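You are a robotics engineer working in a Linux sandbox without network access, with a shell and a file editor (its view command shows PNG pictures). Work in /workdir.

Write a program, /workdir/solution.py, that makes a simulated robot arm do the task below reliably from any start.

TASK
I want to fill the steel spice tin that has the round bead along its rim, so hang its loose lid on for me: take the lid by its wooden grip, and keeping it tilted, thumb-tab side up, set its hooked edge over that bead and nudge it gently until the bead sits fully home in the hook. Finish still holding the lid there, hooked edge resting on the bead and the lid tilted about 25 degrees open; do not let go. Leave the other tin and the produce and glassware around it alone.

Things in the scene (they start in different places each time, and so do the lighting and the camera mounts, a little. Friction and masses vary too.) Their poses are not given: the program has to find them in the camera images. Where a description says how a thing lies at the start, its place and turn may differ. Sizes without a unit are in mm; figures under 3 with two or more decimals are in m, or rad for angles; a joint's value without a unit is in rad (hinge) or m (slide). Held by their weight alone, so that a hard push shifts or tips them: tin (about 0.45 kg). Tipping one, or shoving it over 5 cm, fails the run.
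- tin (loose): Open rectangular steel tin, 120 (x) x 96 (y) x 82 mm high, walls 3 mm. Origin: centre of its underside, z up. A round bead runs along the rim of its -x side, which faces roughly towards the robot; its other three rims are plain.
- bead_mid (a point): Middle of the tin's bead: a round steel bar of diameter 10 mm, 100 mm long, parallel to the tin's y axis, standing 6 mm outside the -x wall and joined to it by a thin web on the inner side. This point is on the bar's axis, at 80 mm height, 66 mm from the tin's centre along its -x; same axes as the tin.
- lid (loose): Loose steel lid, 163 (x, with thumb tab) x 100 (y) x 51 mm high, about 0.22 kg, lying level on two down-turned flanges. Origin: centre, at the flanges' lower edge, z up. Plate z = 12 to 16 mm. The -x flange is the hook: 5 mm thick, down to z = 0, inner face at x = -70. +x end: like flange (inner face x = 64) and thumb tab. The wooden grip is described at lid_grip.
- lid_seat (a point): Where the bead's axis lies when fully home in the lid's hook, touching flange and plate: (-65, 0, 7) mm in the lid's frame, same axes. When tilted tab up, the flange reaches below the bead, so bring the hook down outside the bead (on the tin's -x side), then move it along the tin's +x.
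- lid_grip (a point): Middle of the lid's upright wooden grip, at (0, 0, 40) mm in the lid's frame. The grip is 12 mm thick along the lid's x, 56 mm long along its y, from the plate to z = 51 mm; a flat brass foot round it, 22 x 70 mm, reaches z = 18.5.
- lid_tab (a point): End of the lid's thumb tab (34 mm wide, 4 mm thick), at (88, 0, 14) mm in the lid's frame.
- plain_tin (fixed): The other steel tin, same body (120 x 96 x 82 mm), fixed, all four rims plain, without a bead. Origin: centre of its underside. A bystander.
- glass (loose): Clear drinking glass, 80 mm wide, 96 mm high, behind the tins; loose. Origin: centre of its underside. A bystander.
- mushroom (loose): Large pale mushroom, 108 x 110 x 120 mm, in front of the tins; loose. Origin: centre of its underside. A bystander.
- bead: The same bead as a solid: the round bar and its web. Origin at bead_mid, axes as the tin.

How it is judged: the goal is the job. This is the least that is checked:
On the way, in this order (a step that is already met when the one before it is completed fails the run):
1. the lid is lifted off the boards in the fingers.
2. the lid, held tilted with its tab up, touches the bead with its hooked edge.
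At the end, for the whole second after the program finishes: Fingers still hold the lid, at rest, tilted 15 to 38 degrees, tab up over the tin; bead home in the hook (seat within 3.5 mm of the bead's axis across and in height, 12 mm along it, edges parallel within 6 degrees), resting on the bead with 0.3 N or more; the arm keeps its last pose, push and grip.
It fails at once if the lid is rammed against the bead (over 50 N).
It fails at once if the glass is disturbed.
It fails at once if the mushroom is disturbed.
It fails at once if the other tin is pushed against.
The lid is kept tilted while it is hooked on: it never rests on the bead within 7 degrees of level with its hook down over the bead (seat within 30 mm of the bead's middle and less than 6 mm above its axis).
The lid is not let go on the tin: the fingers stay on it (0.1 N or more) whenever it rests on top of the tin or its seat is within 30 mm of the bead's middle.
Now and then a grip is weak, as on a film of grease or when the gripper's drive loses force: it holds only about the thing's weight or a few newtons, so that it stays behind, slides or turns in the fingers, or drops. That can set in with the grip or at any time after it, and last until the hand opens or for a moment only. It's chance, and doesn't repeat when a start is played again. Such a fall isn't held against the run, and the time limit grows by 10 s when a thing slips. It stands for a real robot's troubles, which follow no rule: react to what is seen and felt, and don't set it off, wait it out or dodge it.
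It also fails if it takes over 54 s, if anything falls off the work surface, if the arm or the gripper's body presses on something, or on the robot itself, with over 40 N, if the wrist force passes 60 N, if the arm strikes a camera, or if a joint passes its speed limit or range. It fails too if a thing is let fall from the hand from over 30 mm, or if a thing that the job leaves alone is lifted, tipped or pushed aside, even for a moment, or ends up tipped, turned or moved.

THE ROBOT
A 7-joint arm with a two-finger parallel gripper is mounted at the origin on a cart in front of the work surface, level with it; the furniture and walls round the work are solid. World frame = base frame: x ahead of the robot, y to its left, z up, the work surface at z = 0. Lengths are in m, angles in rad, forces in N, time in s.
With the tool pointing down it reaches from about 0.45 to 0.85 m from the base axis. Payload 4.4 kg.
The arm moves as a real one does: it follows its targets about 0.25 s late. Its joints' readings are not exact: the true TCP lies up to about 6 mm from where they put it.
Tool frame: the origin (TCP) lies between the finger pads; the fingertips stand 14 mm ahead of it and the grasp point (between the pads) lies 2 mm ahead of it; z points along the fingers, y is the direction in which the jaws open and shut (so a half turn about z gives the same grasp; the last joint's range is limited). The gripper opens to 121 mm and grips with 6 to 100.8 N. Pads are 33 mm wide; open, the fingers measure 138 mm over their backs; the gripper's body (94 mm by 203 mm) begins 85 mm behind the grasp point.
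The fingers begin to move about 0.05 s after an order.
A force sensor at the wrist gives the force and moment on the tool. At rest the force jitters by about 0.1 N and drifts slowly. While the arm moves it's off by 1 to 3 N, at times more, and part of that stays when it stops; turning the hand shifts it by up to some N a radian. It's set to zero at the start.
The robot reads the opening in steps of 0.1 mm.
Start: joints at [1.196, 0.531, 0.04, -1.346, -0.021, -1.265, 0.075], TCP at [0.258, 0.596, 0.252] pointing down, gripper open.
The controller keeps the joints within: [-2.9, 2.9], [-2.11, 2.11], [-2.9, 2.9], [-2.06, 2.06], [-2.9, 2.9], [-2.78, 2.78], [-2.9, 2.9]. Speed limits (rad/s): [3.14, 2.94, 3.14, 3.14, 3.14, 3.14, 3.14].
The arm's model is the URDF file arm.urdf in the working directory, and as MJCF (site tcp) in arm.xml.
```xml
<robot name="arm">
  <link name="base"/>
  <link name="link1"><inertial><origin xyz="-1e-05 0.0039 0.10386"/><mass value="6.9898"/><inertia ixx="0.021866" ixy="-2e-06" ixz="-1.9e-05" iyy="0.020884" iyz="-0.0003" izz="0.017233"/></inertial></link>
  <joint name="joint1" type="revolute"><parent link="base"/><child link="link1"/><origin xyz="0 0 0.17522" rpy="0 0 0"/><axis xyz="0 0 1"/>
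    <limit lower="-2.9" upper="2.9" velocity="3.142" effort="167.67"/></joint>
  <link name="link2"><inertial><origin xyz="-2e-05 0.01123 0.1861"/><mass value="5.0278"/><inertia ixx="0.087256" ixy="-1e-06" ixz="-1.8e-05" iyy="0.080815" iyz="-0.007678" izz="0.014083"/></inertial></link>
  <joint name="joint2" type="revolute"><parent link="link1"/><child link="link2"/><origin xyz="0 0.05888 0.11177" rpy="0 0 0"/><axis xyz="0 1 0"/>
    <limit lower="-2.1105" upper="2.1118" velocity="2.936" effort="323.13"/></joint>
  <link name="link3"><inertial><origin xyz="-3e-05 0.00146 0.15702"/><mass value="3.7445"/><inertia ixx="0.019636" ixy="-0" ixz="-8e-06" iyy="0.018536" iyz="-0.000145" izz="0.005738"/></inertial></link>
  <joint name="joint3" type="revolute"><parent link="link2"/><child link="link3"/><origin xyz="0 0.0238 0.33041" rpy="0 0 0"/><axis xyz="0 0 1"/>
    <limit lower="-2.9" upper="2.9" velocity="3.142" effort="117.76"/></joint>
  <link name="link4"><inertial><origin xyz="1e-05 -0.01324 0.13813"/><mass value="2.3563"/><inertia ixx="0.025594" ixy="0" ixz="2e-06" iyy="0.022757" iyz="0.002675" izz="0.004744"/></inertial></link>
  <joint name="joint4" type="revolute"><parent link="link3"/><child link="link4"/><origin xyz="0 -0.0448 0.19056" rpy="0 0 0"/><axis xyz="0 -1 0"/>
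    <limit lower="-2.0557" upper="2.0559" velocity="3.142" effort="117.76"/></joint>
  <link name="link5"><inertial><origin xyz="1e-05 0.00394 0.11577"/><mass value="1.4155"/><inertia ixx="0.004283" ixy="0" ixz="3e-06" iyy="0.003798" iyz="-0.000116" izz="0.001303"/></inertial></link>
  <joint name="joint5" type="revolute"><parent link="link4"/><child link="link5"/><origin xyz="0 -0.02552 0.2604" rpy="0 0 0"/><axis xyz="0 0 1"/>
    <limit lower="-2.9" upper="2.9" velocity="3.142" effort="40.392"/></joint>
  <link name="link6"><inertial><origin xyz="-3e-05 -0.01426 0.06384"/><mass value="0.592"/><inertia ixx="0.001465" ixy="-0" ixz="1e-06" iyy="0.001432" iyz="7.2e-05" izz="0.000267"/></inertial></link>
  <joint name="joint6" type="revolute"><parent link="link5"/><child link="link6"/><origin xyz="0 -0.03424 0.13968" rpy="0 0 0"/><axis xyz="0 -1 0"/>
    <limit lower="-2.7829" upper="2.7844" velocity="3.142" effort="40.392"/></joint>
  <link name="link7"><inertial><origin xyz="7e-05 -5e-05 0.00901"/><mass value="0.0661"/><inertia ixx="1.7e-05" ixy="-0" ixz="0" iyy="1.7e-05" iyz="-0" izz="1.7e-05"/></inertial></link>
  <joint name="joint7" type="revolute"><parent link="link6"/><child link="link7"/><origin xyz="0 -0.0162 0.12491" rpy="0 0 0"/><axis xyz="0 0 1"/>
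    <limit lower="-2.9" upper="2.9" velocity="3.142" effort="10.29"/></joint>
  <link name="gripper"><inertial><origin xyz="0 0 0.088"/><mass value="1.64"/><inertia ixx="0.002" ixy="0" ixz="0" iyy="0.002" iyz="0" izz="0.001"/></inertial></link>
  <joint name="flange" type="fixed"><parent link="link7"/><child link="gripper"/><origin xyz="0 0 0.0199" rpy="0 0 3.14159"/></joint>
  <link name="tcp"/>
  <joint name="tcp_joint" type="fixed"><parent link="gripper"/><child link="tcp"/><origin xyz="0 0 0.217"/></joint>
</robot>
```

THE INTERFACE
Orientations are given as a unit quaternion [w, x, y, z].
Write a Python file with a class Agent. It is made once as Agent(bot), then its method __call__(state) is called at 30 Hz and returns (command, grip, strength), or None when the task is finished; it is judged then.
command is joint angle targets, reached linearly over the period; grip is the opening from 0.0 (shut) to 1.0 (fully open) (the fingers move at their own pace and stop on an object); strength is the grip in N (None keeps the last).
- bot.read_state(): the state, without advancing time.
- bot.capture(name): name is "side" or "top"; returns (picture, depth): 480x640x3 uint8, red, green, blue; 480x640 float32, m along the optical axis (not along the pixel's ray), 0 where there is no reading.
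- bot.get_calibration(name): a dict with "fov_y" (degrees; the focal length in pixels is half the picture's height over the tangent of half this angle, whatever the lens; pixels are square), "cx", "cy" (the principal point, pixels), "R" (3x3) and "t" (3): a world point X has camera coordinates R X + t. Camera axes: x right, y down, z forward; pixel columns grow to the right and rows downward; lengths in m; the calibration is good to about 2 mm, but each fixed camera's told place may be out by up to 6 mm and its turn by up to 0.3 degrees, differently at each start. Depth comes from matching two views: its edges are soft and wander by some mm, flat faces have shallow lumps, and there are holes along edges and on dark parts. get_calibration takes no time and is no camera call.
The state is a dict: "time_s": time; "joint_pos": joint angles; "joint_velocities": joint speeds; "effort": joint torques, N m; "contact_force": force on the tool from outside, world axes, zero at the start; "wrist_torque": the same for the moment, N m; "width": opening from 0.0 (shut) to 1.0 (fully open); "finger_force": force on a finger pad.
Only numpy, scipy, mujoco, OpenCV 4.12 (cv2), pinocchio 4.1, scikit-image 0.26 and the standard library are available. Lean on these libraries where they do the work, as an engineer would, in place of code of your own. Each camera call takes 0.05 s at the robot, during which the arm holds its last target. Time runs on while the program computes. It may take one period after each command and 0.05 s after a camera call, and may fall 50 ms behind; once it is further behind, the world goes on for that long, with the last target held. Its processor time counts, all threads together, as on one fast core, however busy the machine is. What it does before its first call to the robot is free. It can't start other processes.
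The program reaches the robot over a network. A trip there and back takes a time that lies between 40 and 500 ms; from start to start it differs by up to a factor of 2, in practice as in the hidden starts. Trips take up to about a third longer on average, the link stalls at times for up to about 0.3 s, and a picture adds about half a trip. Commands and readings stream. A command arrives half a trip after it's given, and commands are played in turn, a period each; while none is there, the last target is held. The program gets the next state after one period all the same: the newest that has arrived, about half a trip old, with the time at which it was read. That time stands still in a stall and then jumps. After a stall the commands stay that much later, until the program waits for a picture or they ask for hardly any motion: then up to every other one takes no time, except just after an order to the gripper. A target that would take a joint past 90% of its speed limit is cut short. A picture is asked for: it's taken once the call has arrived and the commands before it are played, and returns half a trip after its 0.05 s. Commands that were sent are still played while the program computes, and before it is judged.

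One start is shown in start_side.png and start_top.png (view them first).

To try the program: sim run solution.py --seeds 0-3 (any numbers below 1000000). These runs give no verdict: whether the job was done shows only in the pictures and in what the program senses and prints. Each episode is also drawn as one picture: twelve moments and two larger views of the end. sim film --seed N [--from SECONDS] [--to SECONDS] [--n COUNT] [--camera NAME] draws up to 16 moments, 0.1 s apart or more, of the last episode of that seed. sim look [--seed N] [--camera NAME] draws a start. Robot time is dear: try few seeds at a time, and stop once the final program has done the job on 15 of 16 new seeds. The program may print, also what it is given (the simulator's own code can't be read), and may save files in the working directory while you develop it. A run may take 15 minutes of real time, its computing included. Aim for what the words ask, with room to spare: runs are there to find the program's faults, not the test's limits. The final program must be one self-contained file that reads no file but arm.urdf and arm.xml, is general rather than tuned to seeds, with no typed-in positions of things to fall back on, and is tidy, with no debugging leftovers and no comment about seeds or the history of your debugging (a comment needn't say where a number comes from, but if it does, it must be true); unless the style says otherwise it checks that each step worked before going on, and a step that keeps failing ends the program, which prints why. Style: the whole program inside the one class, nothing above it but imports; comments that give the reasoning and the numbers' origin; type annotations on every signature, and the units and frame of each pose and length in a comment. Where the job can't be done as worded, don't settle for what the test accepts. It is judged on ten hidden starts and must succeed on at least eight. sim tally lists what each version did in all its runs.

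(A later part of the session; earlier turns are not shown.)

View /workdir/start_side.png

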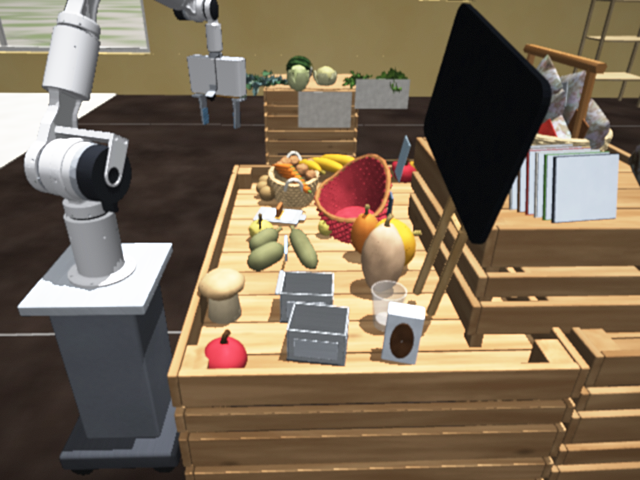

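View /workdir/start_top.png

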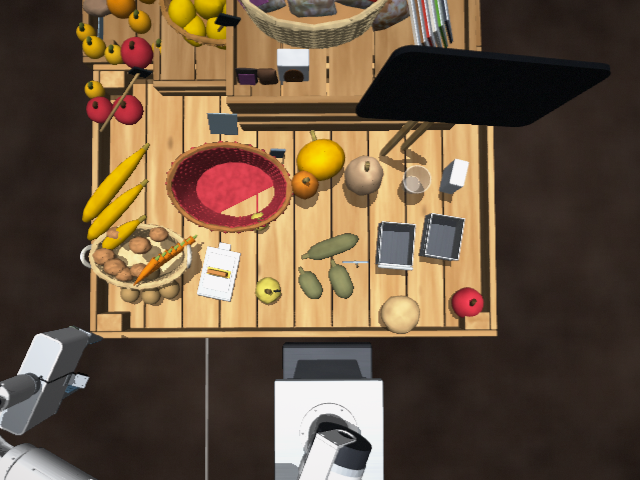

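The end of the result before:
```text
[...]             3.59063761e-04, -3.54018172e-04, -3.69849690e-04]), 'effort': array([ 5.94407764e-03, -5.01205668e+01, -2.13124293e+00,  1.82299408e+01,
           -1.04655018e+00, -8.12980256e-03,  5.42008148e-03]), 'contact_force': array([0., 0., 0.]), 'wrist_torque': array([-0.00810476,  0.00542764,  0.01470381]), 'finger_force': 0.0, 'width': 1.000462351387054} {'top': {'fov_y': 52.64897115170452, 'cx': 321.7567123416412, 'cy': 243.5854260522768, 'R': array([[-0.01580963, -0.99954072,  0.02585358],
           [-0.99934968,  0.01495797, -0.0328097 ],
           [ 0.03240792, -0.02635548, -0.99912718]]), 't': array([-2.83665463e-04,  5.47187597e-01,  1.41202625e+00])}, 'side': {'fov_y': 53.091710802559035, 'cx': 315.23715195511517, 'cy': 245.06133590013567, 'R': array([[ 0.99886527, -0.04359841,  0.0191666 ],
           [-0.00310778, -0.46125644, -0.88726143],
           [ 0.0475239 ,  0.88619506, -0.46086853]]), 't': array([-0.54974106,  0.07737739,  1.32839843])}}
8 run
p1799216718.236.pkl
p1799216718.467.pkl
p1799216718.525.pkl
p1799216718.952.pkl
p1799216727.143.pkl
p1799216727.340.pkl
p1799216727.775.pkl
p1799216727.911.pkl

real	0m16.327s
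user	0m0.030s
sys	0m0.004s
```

```bash
cd /workdir; cat > common.py <<'E'
import numpy as np, pickle, glob, cv2
def load(i): return pickle.load(open(f'data/s{i}.pkl','rb'))
def cloud(dep,c):
    f=240/np.tan(np.radians(c['fov_y'])/2)
    v,u=np.mgrid[:480,:640]
    P=np.stack([(u-c['cx'])/f*dep,(v-c['cy'])/f*dep,dep],-1)
    return (P-c['t'])@c['R']
def proj(X,c):
    f=240/np.tan(np.radians(c['fov_y'])/2)
    P=X@c['R'].T+c['t']
    return np.stack([P[...,0]/P[...,2]*f+c['cx'],P[...,1]/P[...,2]*f+c['cy']],-1)
E
python - <<'E'
import pickle,glob,os,numpy as np
tx=[0.02717682,0.02135768,0.03286931,0.02209597,0.02533213,0.02398432,-0.00740383,-2.83665463e-04]
for f in glob.glob('data/p*.pkl'):
    d=pickle.load(open(f,'rb')); i=int(np.argmin(abs(np.array(tx)-d['cal']['top']['t'][0]))); os.rename(f,f'data/s{i}.pkl')
from common import *
rows=[]
for i in range(8):
    d=load(i); im,dep=d['top'][0]
    rows.append(cv2.resize(im[150:345,170:500],None,fx=2.4,fy=2.4,interpolation=cv2.INTER_CUBIC))
cv2.imwrite('pics/a.png',np.vstack([np.hstack(rows[i:i+2]) for i in range(0,8,2)])[...,::-1])
d=load(0)
out=[]
for n,(sl) in (('top',np.s_[190:310,360:480]),('top',np.s_[210:330,160:280]),('side',np.s_[255:375,255:375])):
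    im,dep=d[n][0]; z=cloud(dep,d['cal'][n])[...,2]
    zc=cv2.applyColorMap(np.clip((z+0.01)/0.11*255,0,255).astype(np.uint8),cv2.COLORMAP_TURBO); zc[dep==0]=0
    dd=np.clip(128+(dep-d[n][1][1])*20000,0,255).astype(np.uint8)
    out.append(np.hstack([cv2.resize(a[sl],None,fx=5,fy=5,interpolation=cv2.INTER_NEAREST) for a in (im[...,::-1],zc,np.dstack([dd]*3))]))
cv2.imwrite('pics/b.png',np.vstack(out))
print(np.std(d['top'][0][0].astype(float)-d['top'][1][0]))
E
```

View /workdir/pics/a.png

View /workdir/pics/b.png

```text
1.0291933265713071
```

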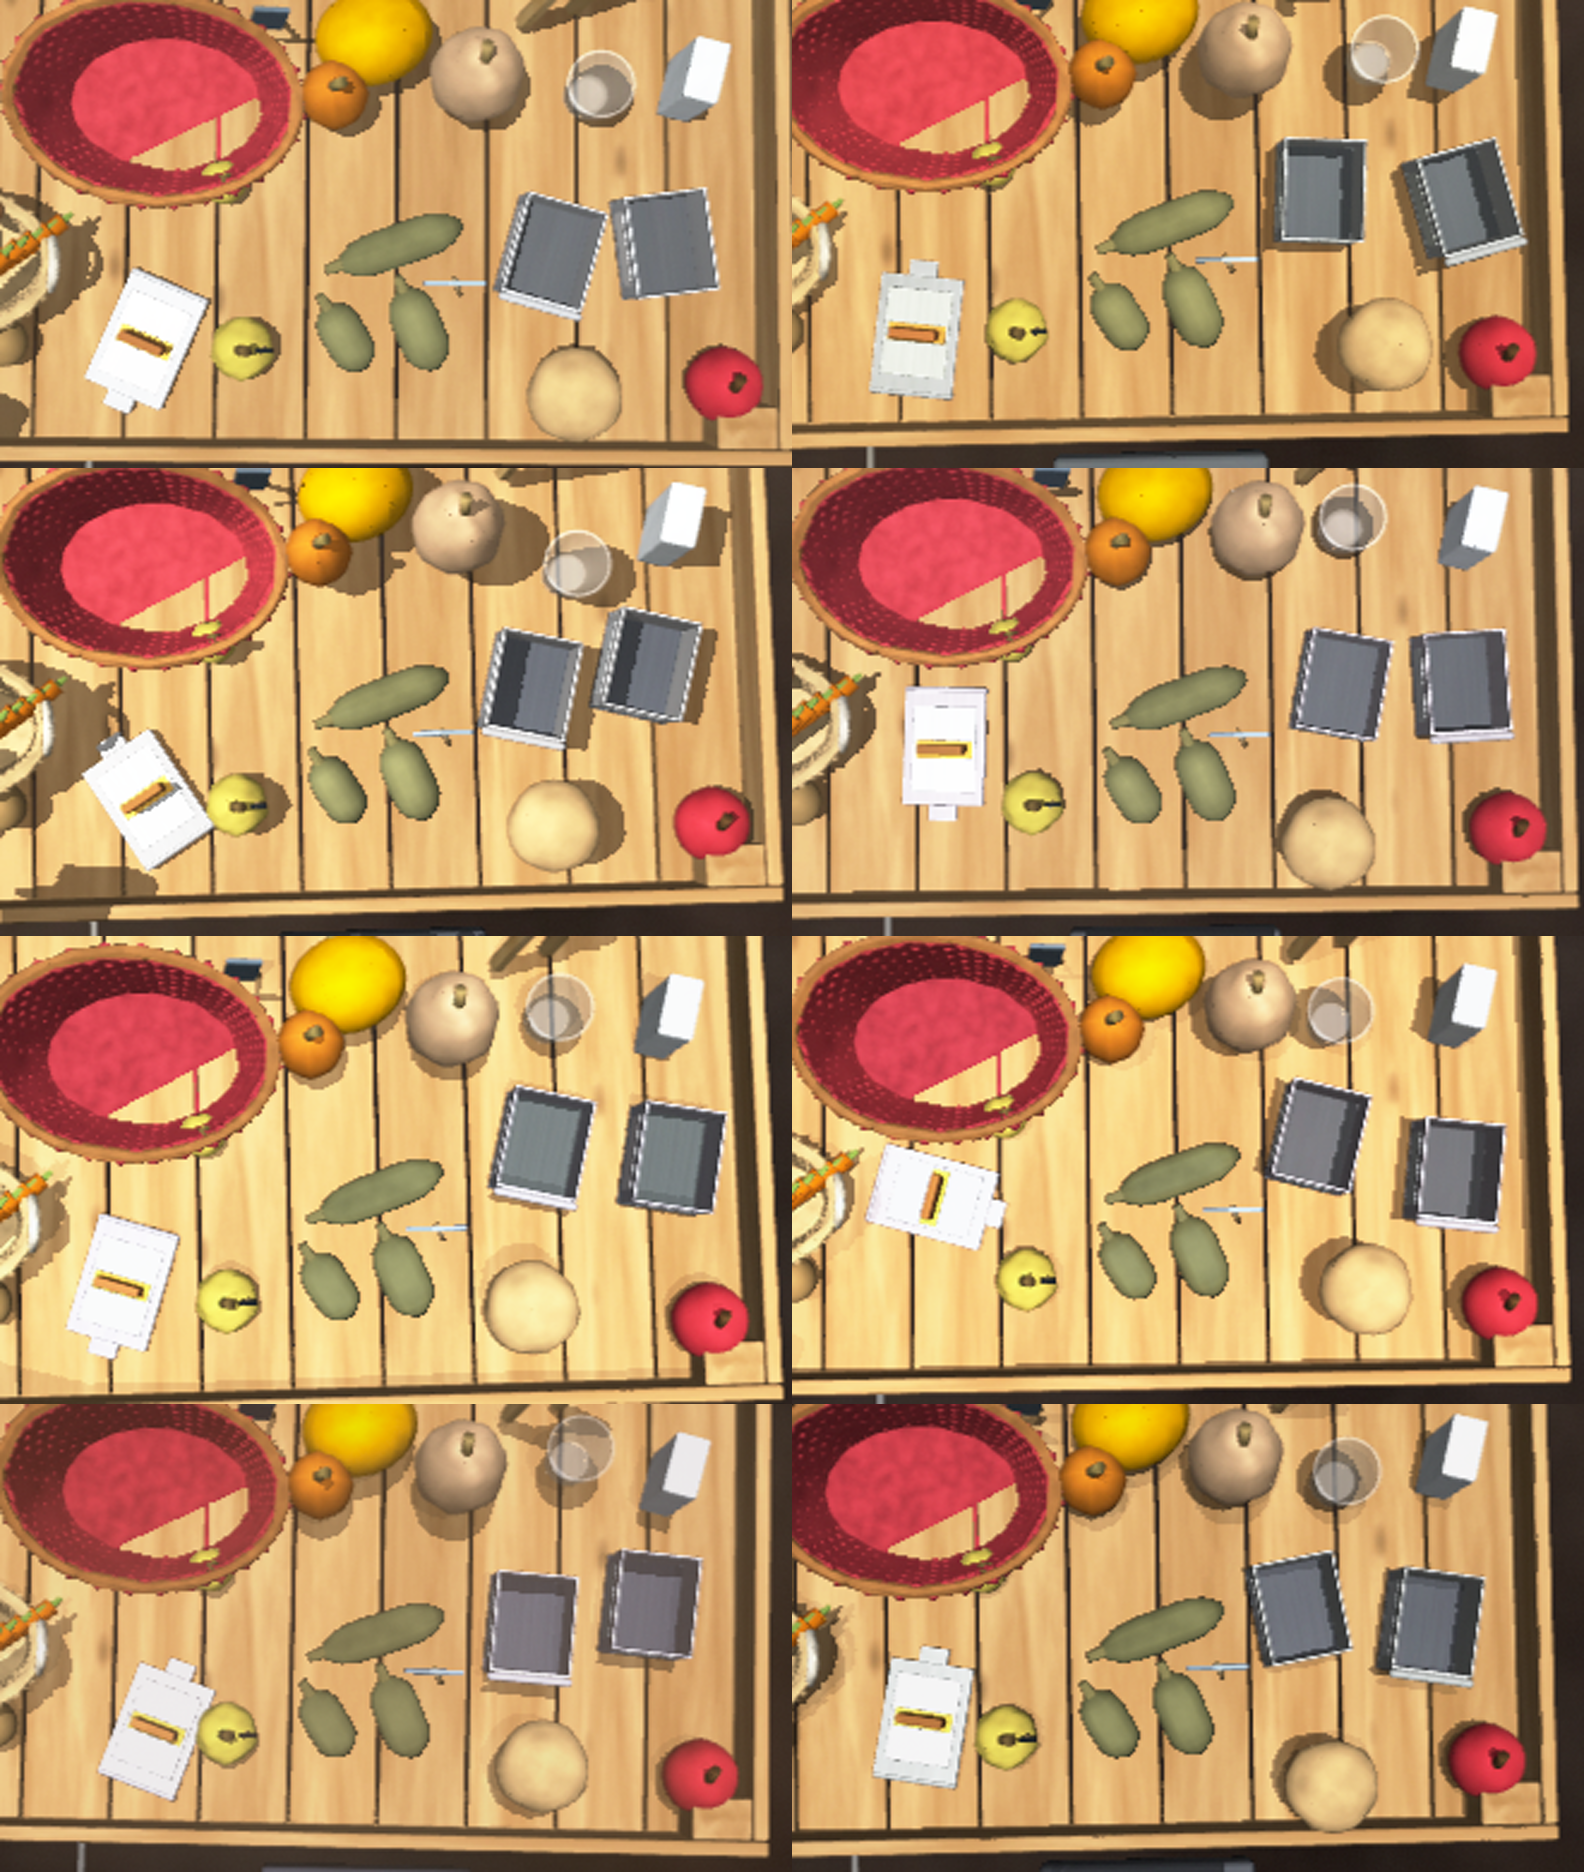

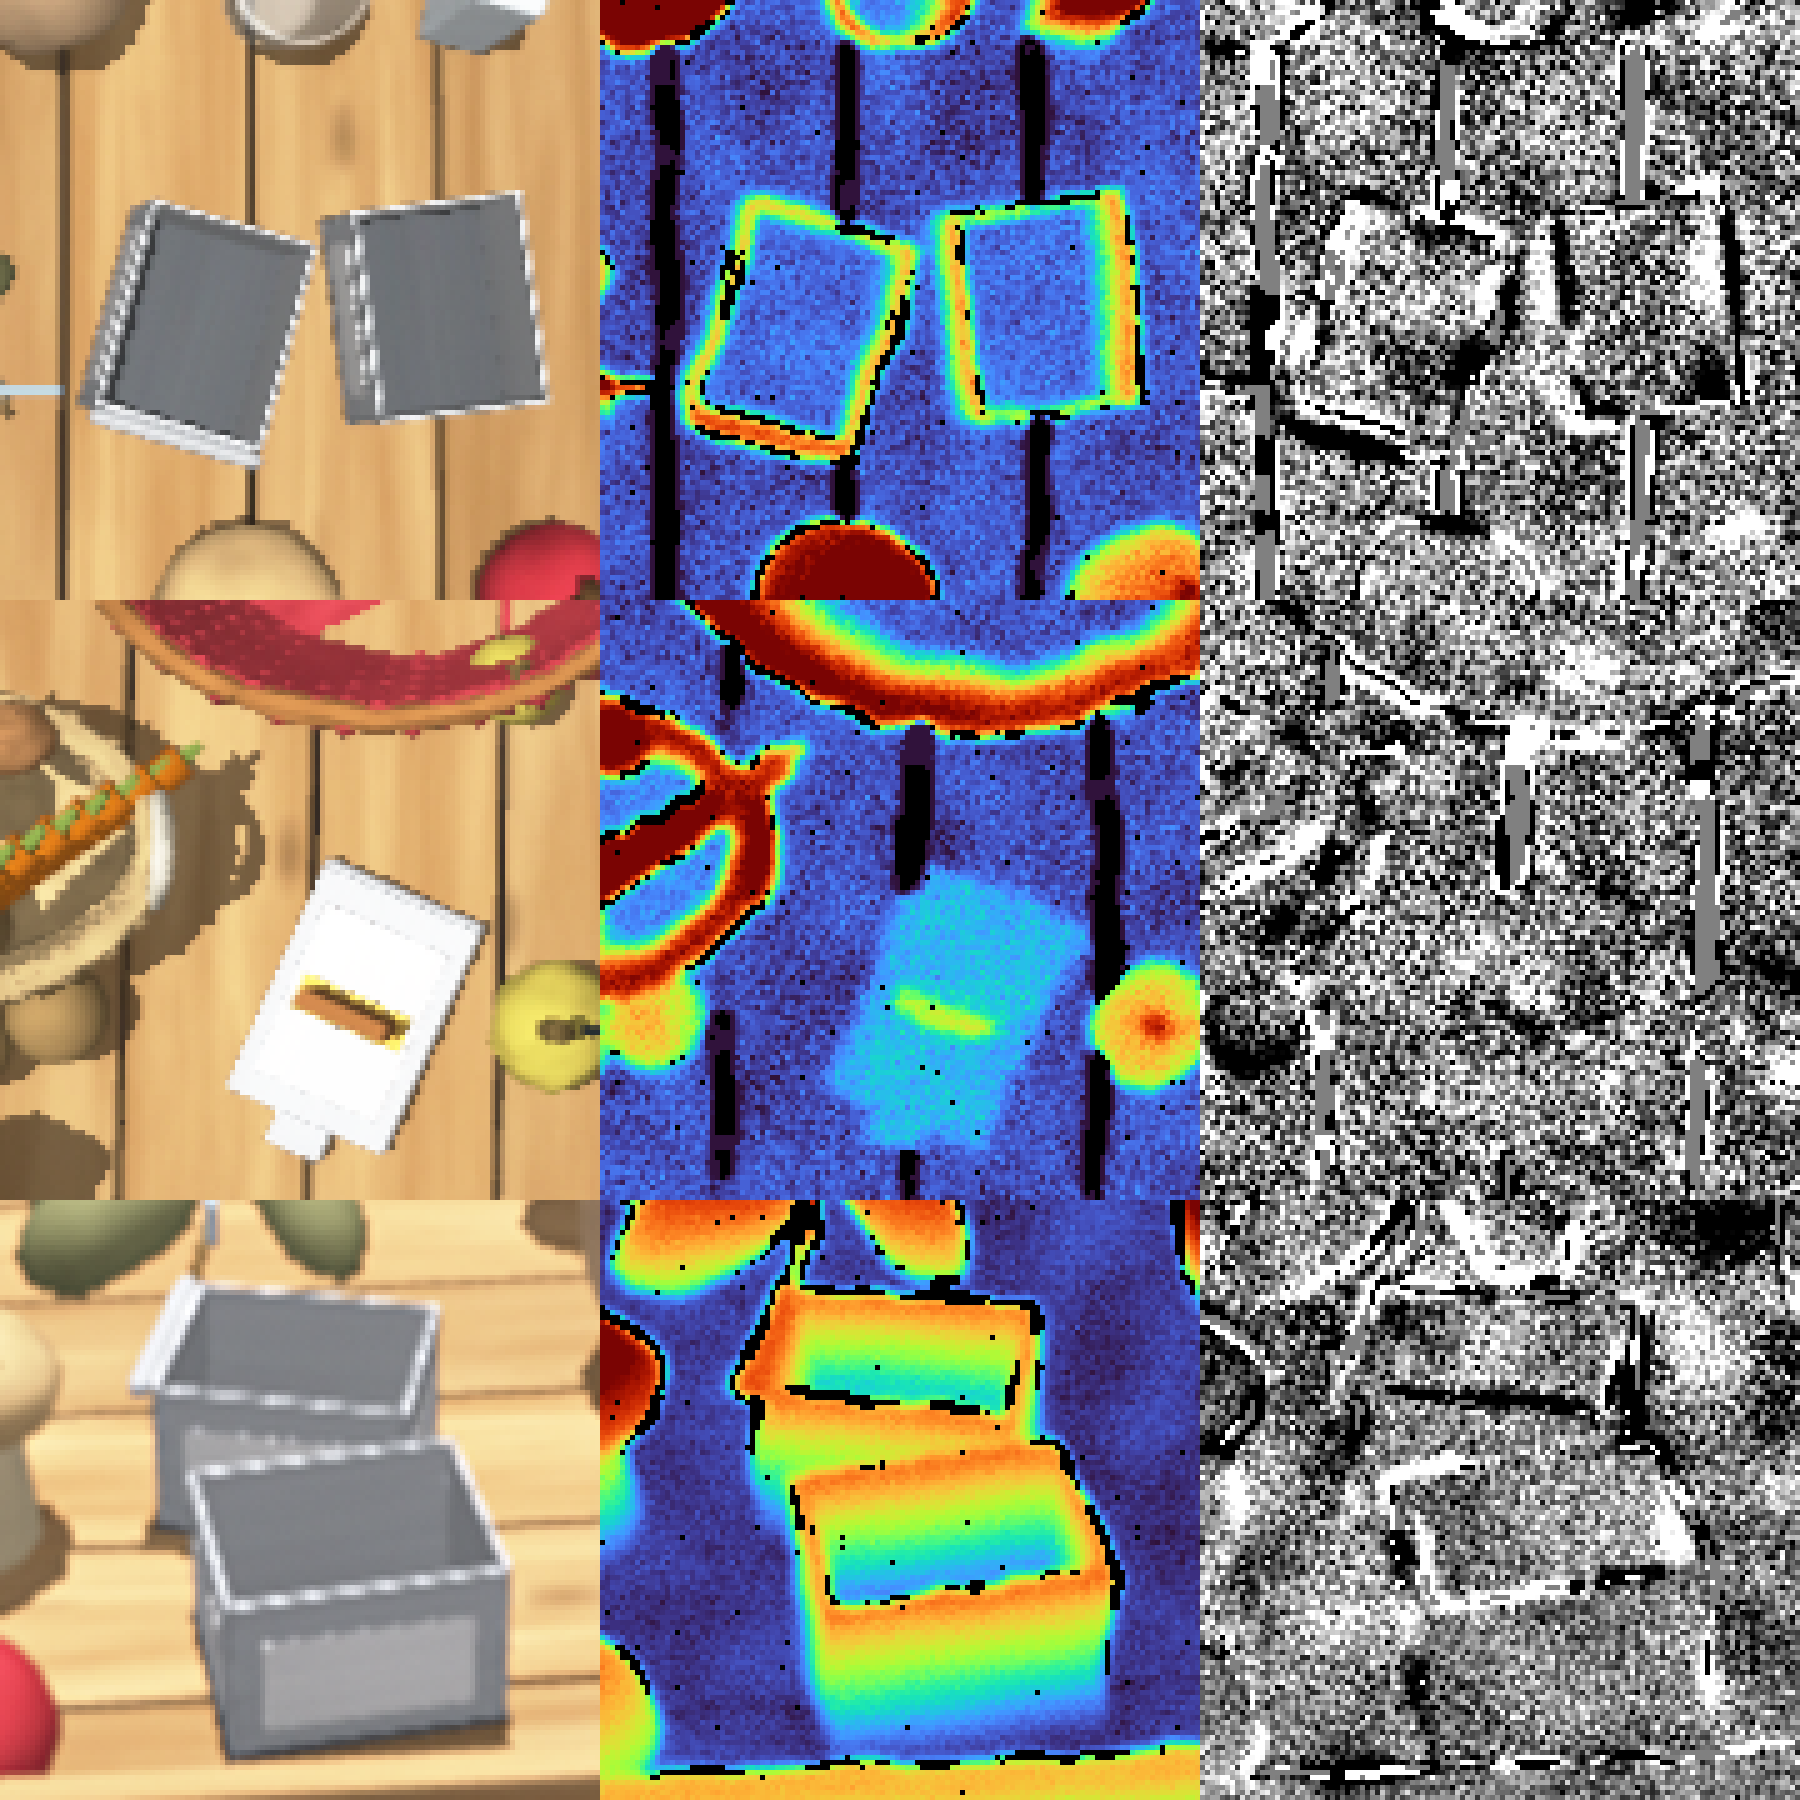

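```bash
cd /workdir; cat > hm.py <<'E'
from common import *
import mujoco
from scipy.optimize import least_squares
from scipy.spatial.transform import Rotation as Ro
d=load(5)
H=np.full((450,700),-0.05,np.float32)
for n in('top','side'):
    for im,dep in d[n]:
        P=cloud(dep,d['cal'][n])[dep>0]
        i=((1.05-P[:,0])/0.002).astype(int); j=((0.8-P[:,1])/0.002).astype(int)
        k=(i>=0)&(i<450)&(j>=0)&(j<700)
        np.maximum.at(H,(i[k],j[k]),P[k,2])
H=cv2.dilate(H,np.ones((2,2)))
z=cv2.applyColorMap(np.clip(H/0.3*255,0,255).astype(np.uint8),cv2.COLORMAP_TURBO)
z=cv2.resize(z,None,fx=2.4,fy=2.4,interpolation=0)
for x in np.arange(0.2,1.05,0.1):
    for y in np.arange(-0.5,0.8,0.1):
        i=int((1.05-x)/0.002);j=int((0.8-y)/0.002); p=(int(j*2.4),int(i*2.4))
        cv2.circle(z,p,2,(255,255,255),-1); cv2.putText(z,f'{x:.1f},{y:.1f}:{H[i-10:i+10,j-10:j+10].max()*1000:.0f}',p,0,0.42,(255,255,255))
cv2.imwrite('pics/a.png',z)
for s in range(8):
    d=load(s); o=[]
    for n in('top','side'):
        c=d['cal'][n]; P=cloud(d[n][0][1],c); k=(P[...,0]>0.4)&(P[...,0]<0.75)&(abs(P[...,1])<0.4)&(abs(P[...,2])<0.015)
        Q=P[k]; a=np.linalg.lstsq(np.c_[Q[:,0]-0.55,Q[:,1],np.ones(len(Q))],Q[:,2],rcond=None)[0]
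        o+=[(-c['R'].T@c['t']).round(3),(a*1000).round(1),(np.median(Q[:,2])*1000).round(1)]
    print(s,*o)
m=mujoco.MjModel.from_xml_path('arm.xml'); D=mujoco.MjData(m)
def fk(q):
    D.qpos[:]=q; mujoco.mj_kinematics(m,D); return D.site_xpos[0].copy(),D.site_xmat[0].reshape(3,3).copy()
print(fk(d['st']['joint_pos']))
for bx,by in((0.48,-0.17),(0.5,-0.18),(0.52,-0.18),(0.5,-0.32)):
  for yaw in(-20,0,20):
   for roll in (0,10,20):
    Rl=Ro.from_euler('ZY',[yaw,-25],degrees=True).as_matrix()
    p=np.array([bx,by,0.08])+Rl@np.array([0.065,0,0.033])
    R=Rl@Ro.from_euler('x',roll,degrees=True).as_matrix()@np.array([[0,1,0],[1,0,0],[0,0,-1.]])
    def r(q):
        a,b=fk(q); return np.r_[a-p,Ro.from_matrix(b@R.T).as_rotvec(),0.001*q[2]]
    s=least_squares(r,[-0.3,0.2,0,-1.9,0,-1,0])
    print(bx,by,yaw,roll,s.x.round(2),f'{s.cost:.0e}')
E
python hm.py
```

View /workdir/pics/a.png

```text
0 [0.5   0.031 1.437] [2.  1.3 1.2] 0.8 [ 0.484 -1.146  0.697] [-3.3  4.6 -0.7] -3.0
1 [0.5   0.02  1.432] [ 5.6  6.3 -1.7] -2.3 [ 0.502 -1.141  0.72 ] [ 0.   0.4 -0.6] -1.8
2 [0.486 0.012 1.461] [3.9 1.2 3.8] 3.8 [ 0.507 -1.147  0.715] [6.1 3.3 2.8] 1.4
3 [0.501 0.012 1.456] [ 1.4 -2.2  6.1] 6.3 [ 0.484 -1.149  0.712] [ 2.6  4.  -2.8] -5.0
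4 [0.502 0.018 1.429] [5.9 2.  0.3] -0.0 [ 0.491 -1.14   0.721] [-2.3  4.5  2.7] 1.3
5 [0.476 0.018 1.459] [ 0.5  4.4 -2.3] -3.5 [ 0.513 -1.152  0.706] [3.8 1.7 4.6] 4.0
6 [ 4.84e-01 -1.00e-03  1.46e+00] [ 6.7 -0.7  0.7] 0.4 [ 0.487 -1.152  0.721] [ 6.2  0.5 -0.9] -2.1
7 [0.501 0.029 1.429] [9.5 4.  2. ] 1.9 [ 0.486 -1.165  0.691] [2.9 0.7 0. ] -1.1
(array([0.25826855, 0.59643567, 0.2524239 ]), array([[ 3.97410470e-01,  9.17640928e-01, -2.12688757e-04],
       [ 9.17640940e-01, -3.97410493e-01, -7.23727691e-05],
       [-1.50936959e-04, -1.66410215e-04, -9.99999975e-01]]))
0.48 -0.17 -20 0 [-0.25  0.31 -0.   -2.21 -0.23 -0.19 -1.25] 3e-18
0.48 -0.17 -20 10 [-0.42  0.32  0.   -2.1   0.62 -0.36 -2.23] 8e-18
0.48 -0.17 -20 20 [-0.59  0.38  0.   -2.04  0.9  -0.57 -2.63] 3e-27
0.48 -0.17 0 0 [-0.35  0.32  0.   -2.11  0.46 -0.33 -2.32] 2e-27
0.48 -0.17 0 10 [-0.5   0.37  0.   -2.01  0.71 -0.57 -2.68] 3e-24
0.48 -0.17 0 20 [-0.61  0.45  0.   -1.92  0.79 -0.8  -2.83] 7e-26
0.48 -0.17 20 0 [-0.43  0.35  0.   -2.04  0.64 -0.53 -2.87] 1e-26
0.48 -0.17 20 10 [-0.53  0.43 -0.   -1.91  0.67 -0.77 -2.96] 7e-19
0.48 -0.17 20 20 [-0.59  0.52 -0.   -1.79  0.67 -1.   -3.01] 8e-28
0.5 -0.18 -20 0 [-0.26  0.34 -0.   -2.15 -0.18 -0.22 -1.31] 2e-17
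0.5 -0.18 -20 10 [-0.42  0.35 -0.   -2.05  0.59 -0.37 -2.2 ] 9e-26
0.5 -0.18 -20 20 [-0.58  0.41 -0.   -1.99  0.88 -0.58 -2.59] 3e-28
0.5 -0.18 0 0 [-0.35  0.35  0.   -2.06  0.44 -0.35 -2.31] 4e-30
0.5 -0.18 0 10 [-0.49  0.4  -0.   -1.96  0.69 -0.59 -2.65] 8e-27
0.5 -0.18 0 20 [-0.6   0.48 -0.   -1.86  0.77 -0.81 -2.8 ] 6e-25
0.5 -0.18 20 0 [-0.43  0.38 -0.   -1.98  0.62 -0.54 -2.85] 4e-28
0.5 -0.18 20 10 [-0.52  0.46 -0.   -1.86  0.65 -0.79 -2.94] 3e-18
0.5 -0.18 20 20 [-0.58  0.55 -0.   -1.73  0.66 -1.02 -2.98] 5e-31
0.52 -0.18 -20 0 [-0.25  0.36  0.   -2.11 -0.19 -0.24 -1.29] 1e-17
0.52 -0.18 -20 10 [-0.4   0.38  0.   -2.01  0.56 -0.38 -2.15] 6e-20
0.52 -0.18 -20 20 [-0.55  0.43  0.   -1.95  0.86 -0.58 -2.55] 6e-25
0.52 -0.18 0 0 [-0.34  0.37  0.   -2.02  0.41 -0.36 -2.26] 7e-31
0.52 -0.18 0 10 [-0.47  0.42 -0.   -1.92  0.67 -0.59 -2.61] 9e-23
0.52 -0.18 0 20 [-3.71 -2.05  0.   -2.03  4.39 -2.58 -0.98] 2e-27
0.52 -0.18 20 0 [-0.42  0.4   0.   -1.94  0.59 -0.55 -2.81] 2e-27
0.52 -0.18 20 10 [-0.5   0.48  0.   -1.82  0.64 -0.79 -2.91] 8e-28
0.52 -0.18 20 20 [-0.56  0.58 -0.   -1.68  0.66 -1.02 -2.95] 6e-32
0.5 -0.32 -20 0 [-0.54  0.43 -0.   -1.94  0.24 -0.35 -1.97] 3e-26
0.5 -0.32 -20 10 [-0.68  0.47 -0.   -1.84  0.61 -0.55 -2.42] 2e-26
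0.5 -0.32 -20 20 [-0.79  0.53 -0.   -1.76  0.76 -0.76 -2.63] 7e-23
0.5 -0.32 0 0 [-0.62  0.45 -0.   -1.86  0.52 -0.52 -2.61] 1e-19
0.5 -0.32 0 10 [-0.72  0.52 -0.   -1.74  0.63 -0.76 -2.76] 1e-17
0.5 -0.32 0 20 [-0.79  0.61 -0.   -1.61  0.67 -0.99 -2.84] 4e-17
0.5 -0.32 20 0 [-0.67  0.49 -0.   -1.78  0.58 -0.72 -3.01] 3e-26
0.5 -0.32 20 10 [-0.73  0.58 -0.   -1.63  0.58 -0.96 -3.03] 1e-17
0.5 -0.32 20 20 [-0.76  0.69  0.   -1.47  0.58 -1.2  -3.03] 1e-31
```

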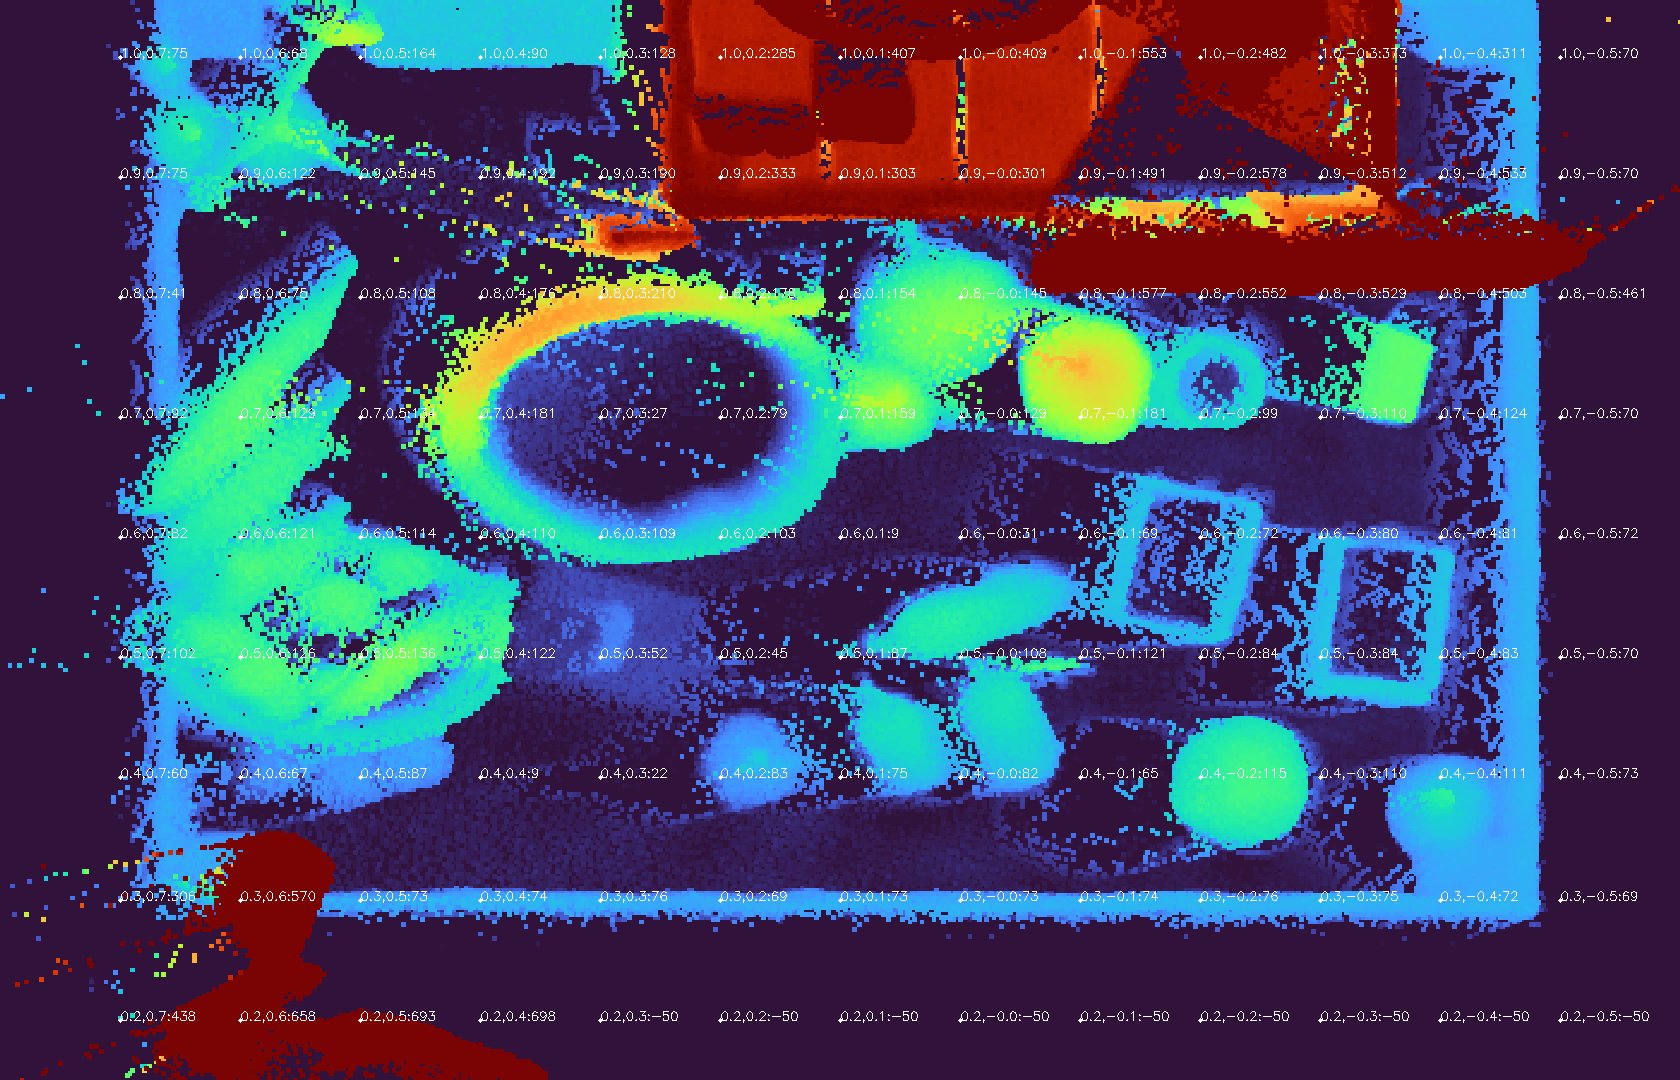

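```bash
cd /workdir; cat > reach.py <<'E'
from common import *
import mujoco
from scipy.optimize import least_squares
from scipy.spatial.transform import Rotation as Ro
m=mujoco.MjModel.from_xml_path('arm.xml'); D=mujoco.MjData(m)
def fk(q):
    D.qpos[:]=q; mujoco.mj_kinematics(m,D); return D.site_xpos[0].copy(),D.site_xmat[0].reshape(3,3).copy()
for bx,by,yaw in((0.46,-0.16,-20),(0.46,-0.16,0),(0.46,-0.16,20),(0.48,-0.18,-17),(0.47,-0.33,-20),(0.47,-0.33,20)):
  print(bx,by,yaw)
  for sg in (-1,1):
   q0=np.array([-0.3,0.3,0,-2,0.2,-0.4,1.])
   for q3 in sg*np.arange(0,1.6,0.3):
    Rl=Ro.from_euler('ZY',[yaw,-25],degrees=True).as_matrix()
    p=np.array([bx,by,0.08])+Rl@np.array([0.065-0.025,0,0.033+0.015])
    R=Rl@np.array([[0,-1,0],[-1,0,0],[0,0,-1.]])
    def r(q):
        a,b=fk(q); return np.r_[a-p,Ro.from_matrix(b@R.T).as_rotvec(),0.01*(q[2]-q3)]
    s=least_squares(r,q0);q0=s.x; fk(q0)
    print('   ',s.x.round(2),f'{s.cost:.0e}','elbow',D.xpos[4].round(2))
E
python reach.py
```

```text
0.46 -0.16 -20
    [-0.23  0.23 -0.   -2.34 -0.35 -0.15  2.02] 1e-21 elbow [0.12 0.01 0.79]
    [ 0.03  0.29 -0.3  -2.23  0.2  -0.2   1.5 ] 1e-17 elbow [0.14 0.04 0.79]
    [ 0.24  0.39 -0.6  -2.14  0.68 -0.3   1.03] 3e-18 elbow [0.16 0.09 0.78]
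    [ 0.4   0.54 -0.9  -2.07  1.07 -0.46  0.67] 5e-29 elbow [0.2  0.14 0.75]
    [ 0.5   0.76 -1.2  -2.04  1.36 -0.74  0.43] 6e-17 elbow [0.26 0.22 0.69]
    [ 0.49  1.08 -1.5  -2.04  1.58 -1.14  0.3 ] 2e-21 elbow [0.35 0.28 0.57]
    [-0.23  0.23 -0.   -2.34 -0.35 -0.15  2.02] 1e-21 elbow [0.12 0.01 0.79]
    [-0.52  0.18  0.3  -2.43 -0.79 -0.14  2.45] 3e-27 elbow [ 0.11 -0.02  0.8 ]
    [-0.8   0.15  0.6  -2.5  -1.05 -0.16  2.71] 9e-28 elbow [ 0.11 -0.04  0.8 ]
    [-1.06  0.14  0.9  -2.55 -1.19 -0.19  2.87] 3e-18 elbow [ 0.1  -0.07  0.8 ]
    [-1.29  0.14  1.2  -2.58 -1.25 -0.24  2.99] 9e-31 elbow [ 0.1  -0.09  0.8 ]
    [-1.5   0.17  1.5  -2.6  -1.27 -0.32  3.07] 3e-27 elbow [ 0.09 -0.13  0.79]
0.46 -0.16 0
    [-0.37  0.24 -0.   -2.21  0.51 -0.32  0.74] 2e-20 elbow [ 0.13 -0.01  0.79]
    [-0.14  0.3  -0.3  -2.14  0.73 -0.39  0.52] 1e-20 elbow [0.15 0.02 0.79]
    [ 0.08  0.4  -0.6  -2.09  0.96 -0.5   0.31] 4e-25 elbow [0.18 0.06 0.78]
    [ 0.25  0.55 -0.9  -2.04  1.19 -0.67  0.12] 2e-17 elbow [0.22 0.11 0.75]
    [ 0.35  0.78 -1.2  -2.02  1.41 -0.95 -0.03] 6e-17 elbow [0.29 0.18 0.69]
    [ 0.35  1.09 -1.5  -2.01  1.6  -1.34 -0.13] 3e-24 elbow [0.39 0.23 0.57]
    [-0.37  0.24 -0.   -2.21  0.51 -0.32  0.74] 2e-20 elbow [ 0.13 -0.01  0.79]
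    [-0.62  0.2   0.3  -2.29  0.31 -0.27  0.95] 6e-27 elbow [ 0.12 -0.03  0.8 ]
    [-0.86  0.17  0.6  -2.36  0.12 -0.23  1.18] 9e-17 elbow [ 0.11 -0.05  0.8 ]
    [-1.1   0.15  0.9  -2.43 -0.09 -0.2   1.42] 2e-28 elbow [ 0.1  -0.07  0.8 ]
    [-1.34  0.14  1.2  -2.5  -0.36 -0.17  1.74] 2e-23 elbow [ 0.09 -0.1   0.8 ]
    [-1.58  0.18  1.5  -2.56 -0.77 -0.18  2.19] 4e-30 elbow [ 0.08 -0.14  0.79]
0.46 -0.16 20
    [-0.49  0.28  0.   -2.13  0.67 -0.53  0.18] 3e-31 elbow [ 0.15 -0.04  0.79]
    [-0.26  0.35 -0.3  -2.07  0.82 -0.61  0.04] 8e-19 elbow [ 0.17 -0.    0.78]
    [-0.04  0.45 -0.6  -2.01  0.99 -0.72 -0.11] 4e-32 elbow [0.2  0.04 0.77]
    [ 0.13  0.6  -0.9  -1.97  1.19 -0.9  -0.26] 4e-21 elbow [0.26 0.09 0.74]
    [ 0.22  0.83 -1.2  -1.95  1.38 -1.17 -0.39] 3e-22 elbow [0.33 0.14 0.67]
    [ 0.22  1.13 -1.5  -1.94  1.57 -1.55 -0.49] 4e-19 elbow [0.42 0.18 0.55]
    [-0.49  0.28  0.   -2.13  0.67 -0.53  0.18] 3e-31 elbow [ 0.15 -0.04  0.79]
    [-0.73  0.24  0.3  -2.19  0.54 -0.47  0.32] 2e-27 elbow [ 0.13 -0.06  0.79]
    [-0.97  0.21  0.6  -2.25  0.43 -0.42  0.46] 1e-16 elbow [ 0.11 -0.09  0.79]
    [-1.2   0.2   0.9  -2.31  0.31 -0.38  0.62] 4e-17 elbow [ 0.1  -0.11  0.79]
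    [-1.42  0.21  1.2  -2.36  0.15 -0.34  0.83] 1e-26 elbow [ 0.09 -0.14  0.79]
    [-1.62  0.25  1.5  -2.43 -0.13 -0.31  1.17] 6e-19 elbow [ 0.07 -0.18  0.78]
0.48 -0.18 -17
    [-0.28  0.26  0.   -2.24 -0.04 -0.2   1.62] 3e-19 elbow [ 0.14 -0.    0.79]
    [-0.04  0.33 -0.3  -2.15  0.4  -0.26  1.2 ] 6e-28 elbow [0.16 0.03 0.78]
    [ 0.16  0.43 -0.6  -2.07  0.79 -0.37  0.83] 6e-21 elbow [0.19 0.08 0.77]
    [ 0.32  0.58 -0.9  -2.01  1.12 -0.54  0.54] 2e-20 elbow [0.23 0.13 0.74]
    [ 0.42  0.8  -1.2  -1.98  1.39 -0.81  0.35] 6e-18 elbow [0.29 0.2  0.68]
    [ 0.41  1.11 -1.5  -1.98  1.6  -1.2   0.24] 3e-21 elbow [0.38 0.25 0.56]
    [-0.28  0.26  0.   -2.24 -0.04 -0.2   1.62] 3e-19 elbow [ 0.14 -0.    0.79]
    [-0.55  0.22  0.3  -2.35 -0.48 -0.17  2.05] 7e-17 elbow [ 0.13 -0.03  0.79]
    [-0.82  0.19  0.6  -2.43 -0.83 -0.17  2.41] 3e-23 elbow [ 0.12 -0.06  0.79]
    [-1.08  0.19  0.9  -2.48 -1.06 -0.2   2.65] 7e-25 elbow [ 0.11 -0.09  0.79]
    [-1.32  0.2   1.2  -2.52 -1.18 -0.27  2.81] 8e-24 elbow [ 0.1  -0.13  0.79]
    [-1.51  0.27  1.5  -2.54 -1.24 -0.38  2.93] 2e-29 elbow [ 0.09 -0.18  0.78]
0.47 -0.33 -20
    [-0.61  0.36  0.   -2.04  0.34 -0.34  1.01] 3e-21 elbow [ 0.17 -0.07  0.77]
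    [-0.4   0.43 -0.3  -1.96  0.64 -0.42  0.73] 4e-29 elbow [ 0.2  -0.04  0.77]
    [-0.21  0.53 -0.6  -1.89  0.92 -0.54  0.49] 3e-23 elbow [ 0.25 -0.    0.75]
    [-0.05  0.69 -0.9  -1.85  1.19 -0.73  0.3 ] 9e-18 elbow [0.31 0.04 0.71]
    [ 0.03  0.9  -1.2  -1.82  1.42 -1.    0.17] 2e-19 elbow [0.38 0.08 0.64]
    [ 0.04  1.17 -1.5  -1.82  1.64 -1.35  0.1 ] 2e-18 elbow [0.46 0.1  0.53]
    [-0.61  0.36  0.   -2.04  0.34 -0.34  1.01] 3e-21 elbow [ 0.17 -0.07  0.77]
    [-0.85  0.32  0.3  -2.13  0.02 -0.28  1.33] 4e-21 elbow [ 0.15 -0.1   0.78]
    [-1.09  0.3   0.6  -2.22 -0.33 -0.26  1.68] 2e-19 elbow [ 0.12 -0.14  0.78]
    [-1.33  0.3   0.9  -2.3  -0.68 -0.27  2.03] 2e-20 elbow [ 0.1  -0.17  0.77]
    [-1.56  0.35  1.2  -2.35 -0.96 -0.35  2.33] 6e-19 elbow [ 0.07 -0.22  0.76]
    [-1.74  0.48  1.5  -2.38 -1.15 -0.52  2.53] 4e-19 elbow [ 0.03 -0.29  0.73]
0.47 -0.33 20
    [-0.78  0.45  0.   -1.85  0.6  -0.74  0.02] 8e-28 elbow [ 0.19 -0.13  0.76]
    [-0.57  0.52 -0.3  -1.78  0.78 -0.84 -0.13] 3e-17 elbow [ 0.23 -0.1   0.75]
    [-0.39  0.63 -0.6  -1.73  0.97 -0.97 -0.27] 2e-22 elbow [ 0.28 -0.07  0.72]
    [-0.25  0.78 -0.9  -1.69  1.18 -1.15 -0.4 ] 6e-22 elbow [ 0.35 -0.03  0.68]
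    [-0.17  0.99 -1.2  -1.66  1.39 -1.4  -0.5 ] 3e-29 elbow [ 0.42 -0.    0.61]
    [-0.17  1.24 -1.5  -1.66  1.61 -1.71 -0.56] 1e-21 elbow [ 0.48 -0.    0.5 ]
    [-0.78  0.45  0.   -1.85  0.6  -0.74  0.02] 8e-28 elbow [ 0.19 -0.13  0.76]
    [-0.99  0.41  0.3  -1.91  0.43 -0.67  0.17] 1e-18 elbow [ 0.15 -0.16  0.76]
    [-1.21  0.4   0.6  -1.98  0.26 -0.61  0.34] 5e-24 elbow [ 0.12 -0.19  0.76]
    [-1.43  0.41  0.9  -2.05  0.07 -0.57  0.56] 1e-19 elbow [ 0.09 -0.23  0.75]
    [-1.63  0.46  1.2  -2.12 -0.19 -0.56  0.83] 5e-31 elbow [ 0.05 -0.27  0.73]
    [-1.8   0.6   1.5  -2.18 -0.53 -0.63  1.19] 1e-25 elbow [ 0.   -0.34  0.69]
```

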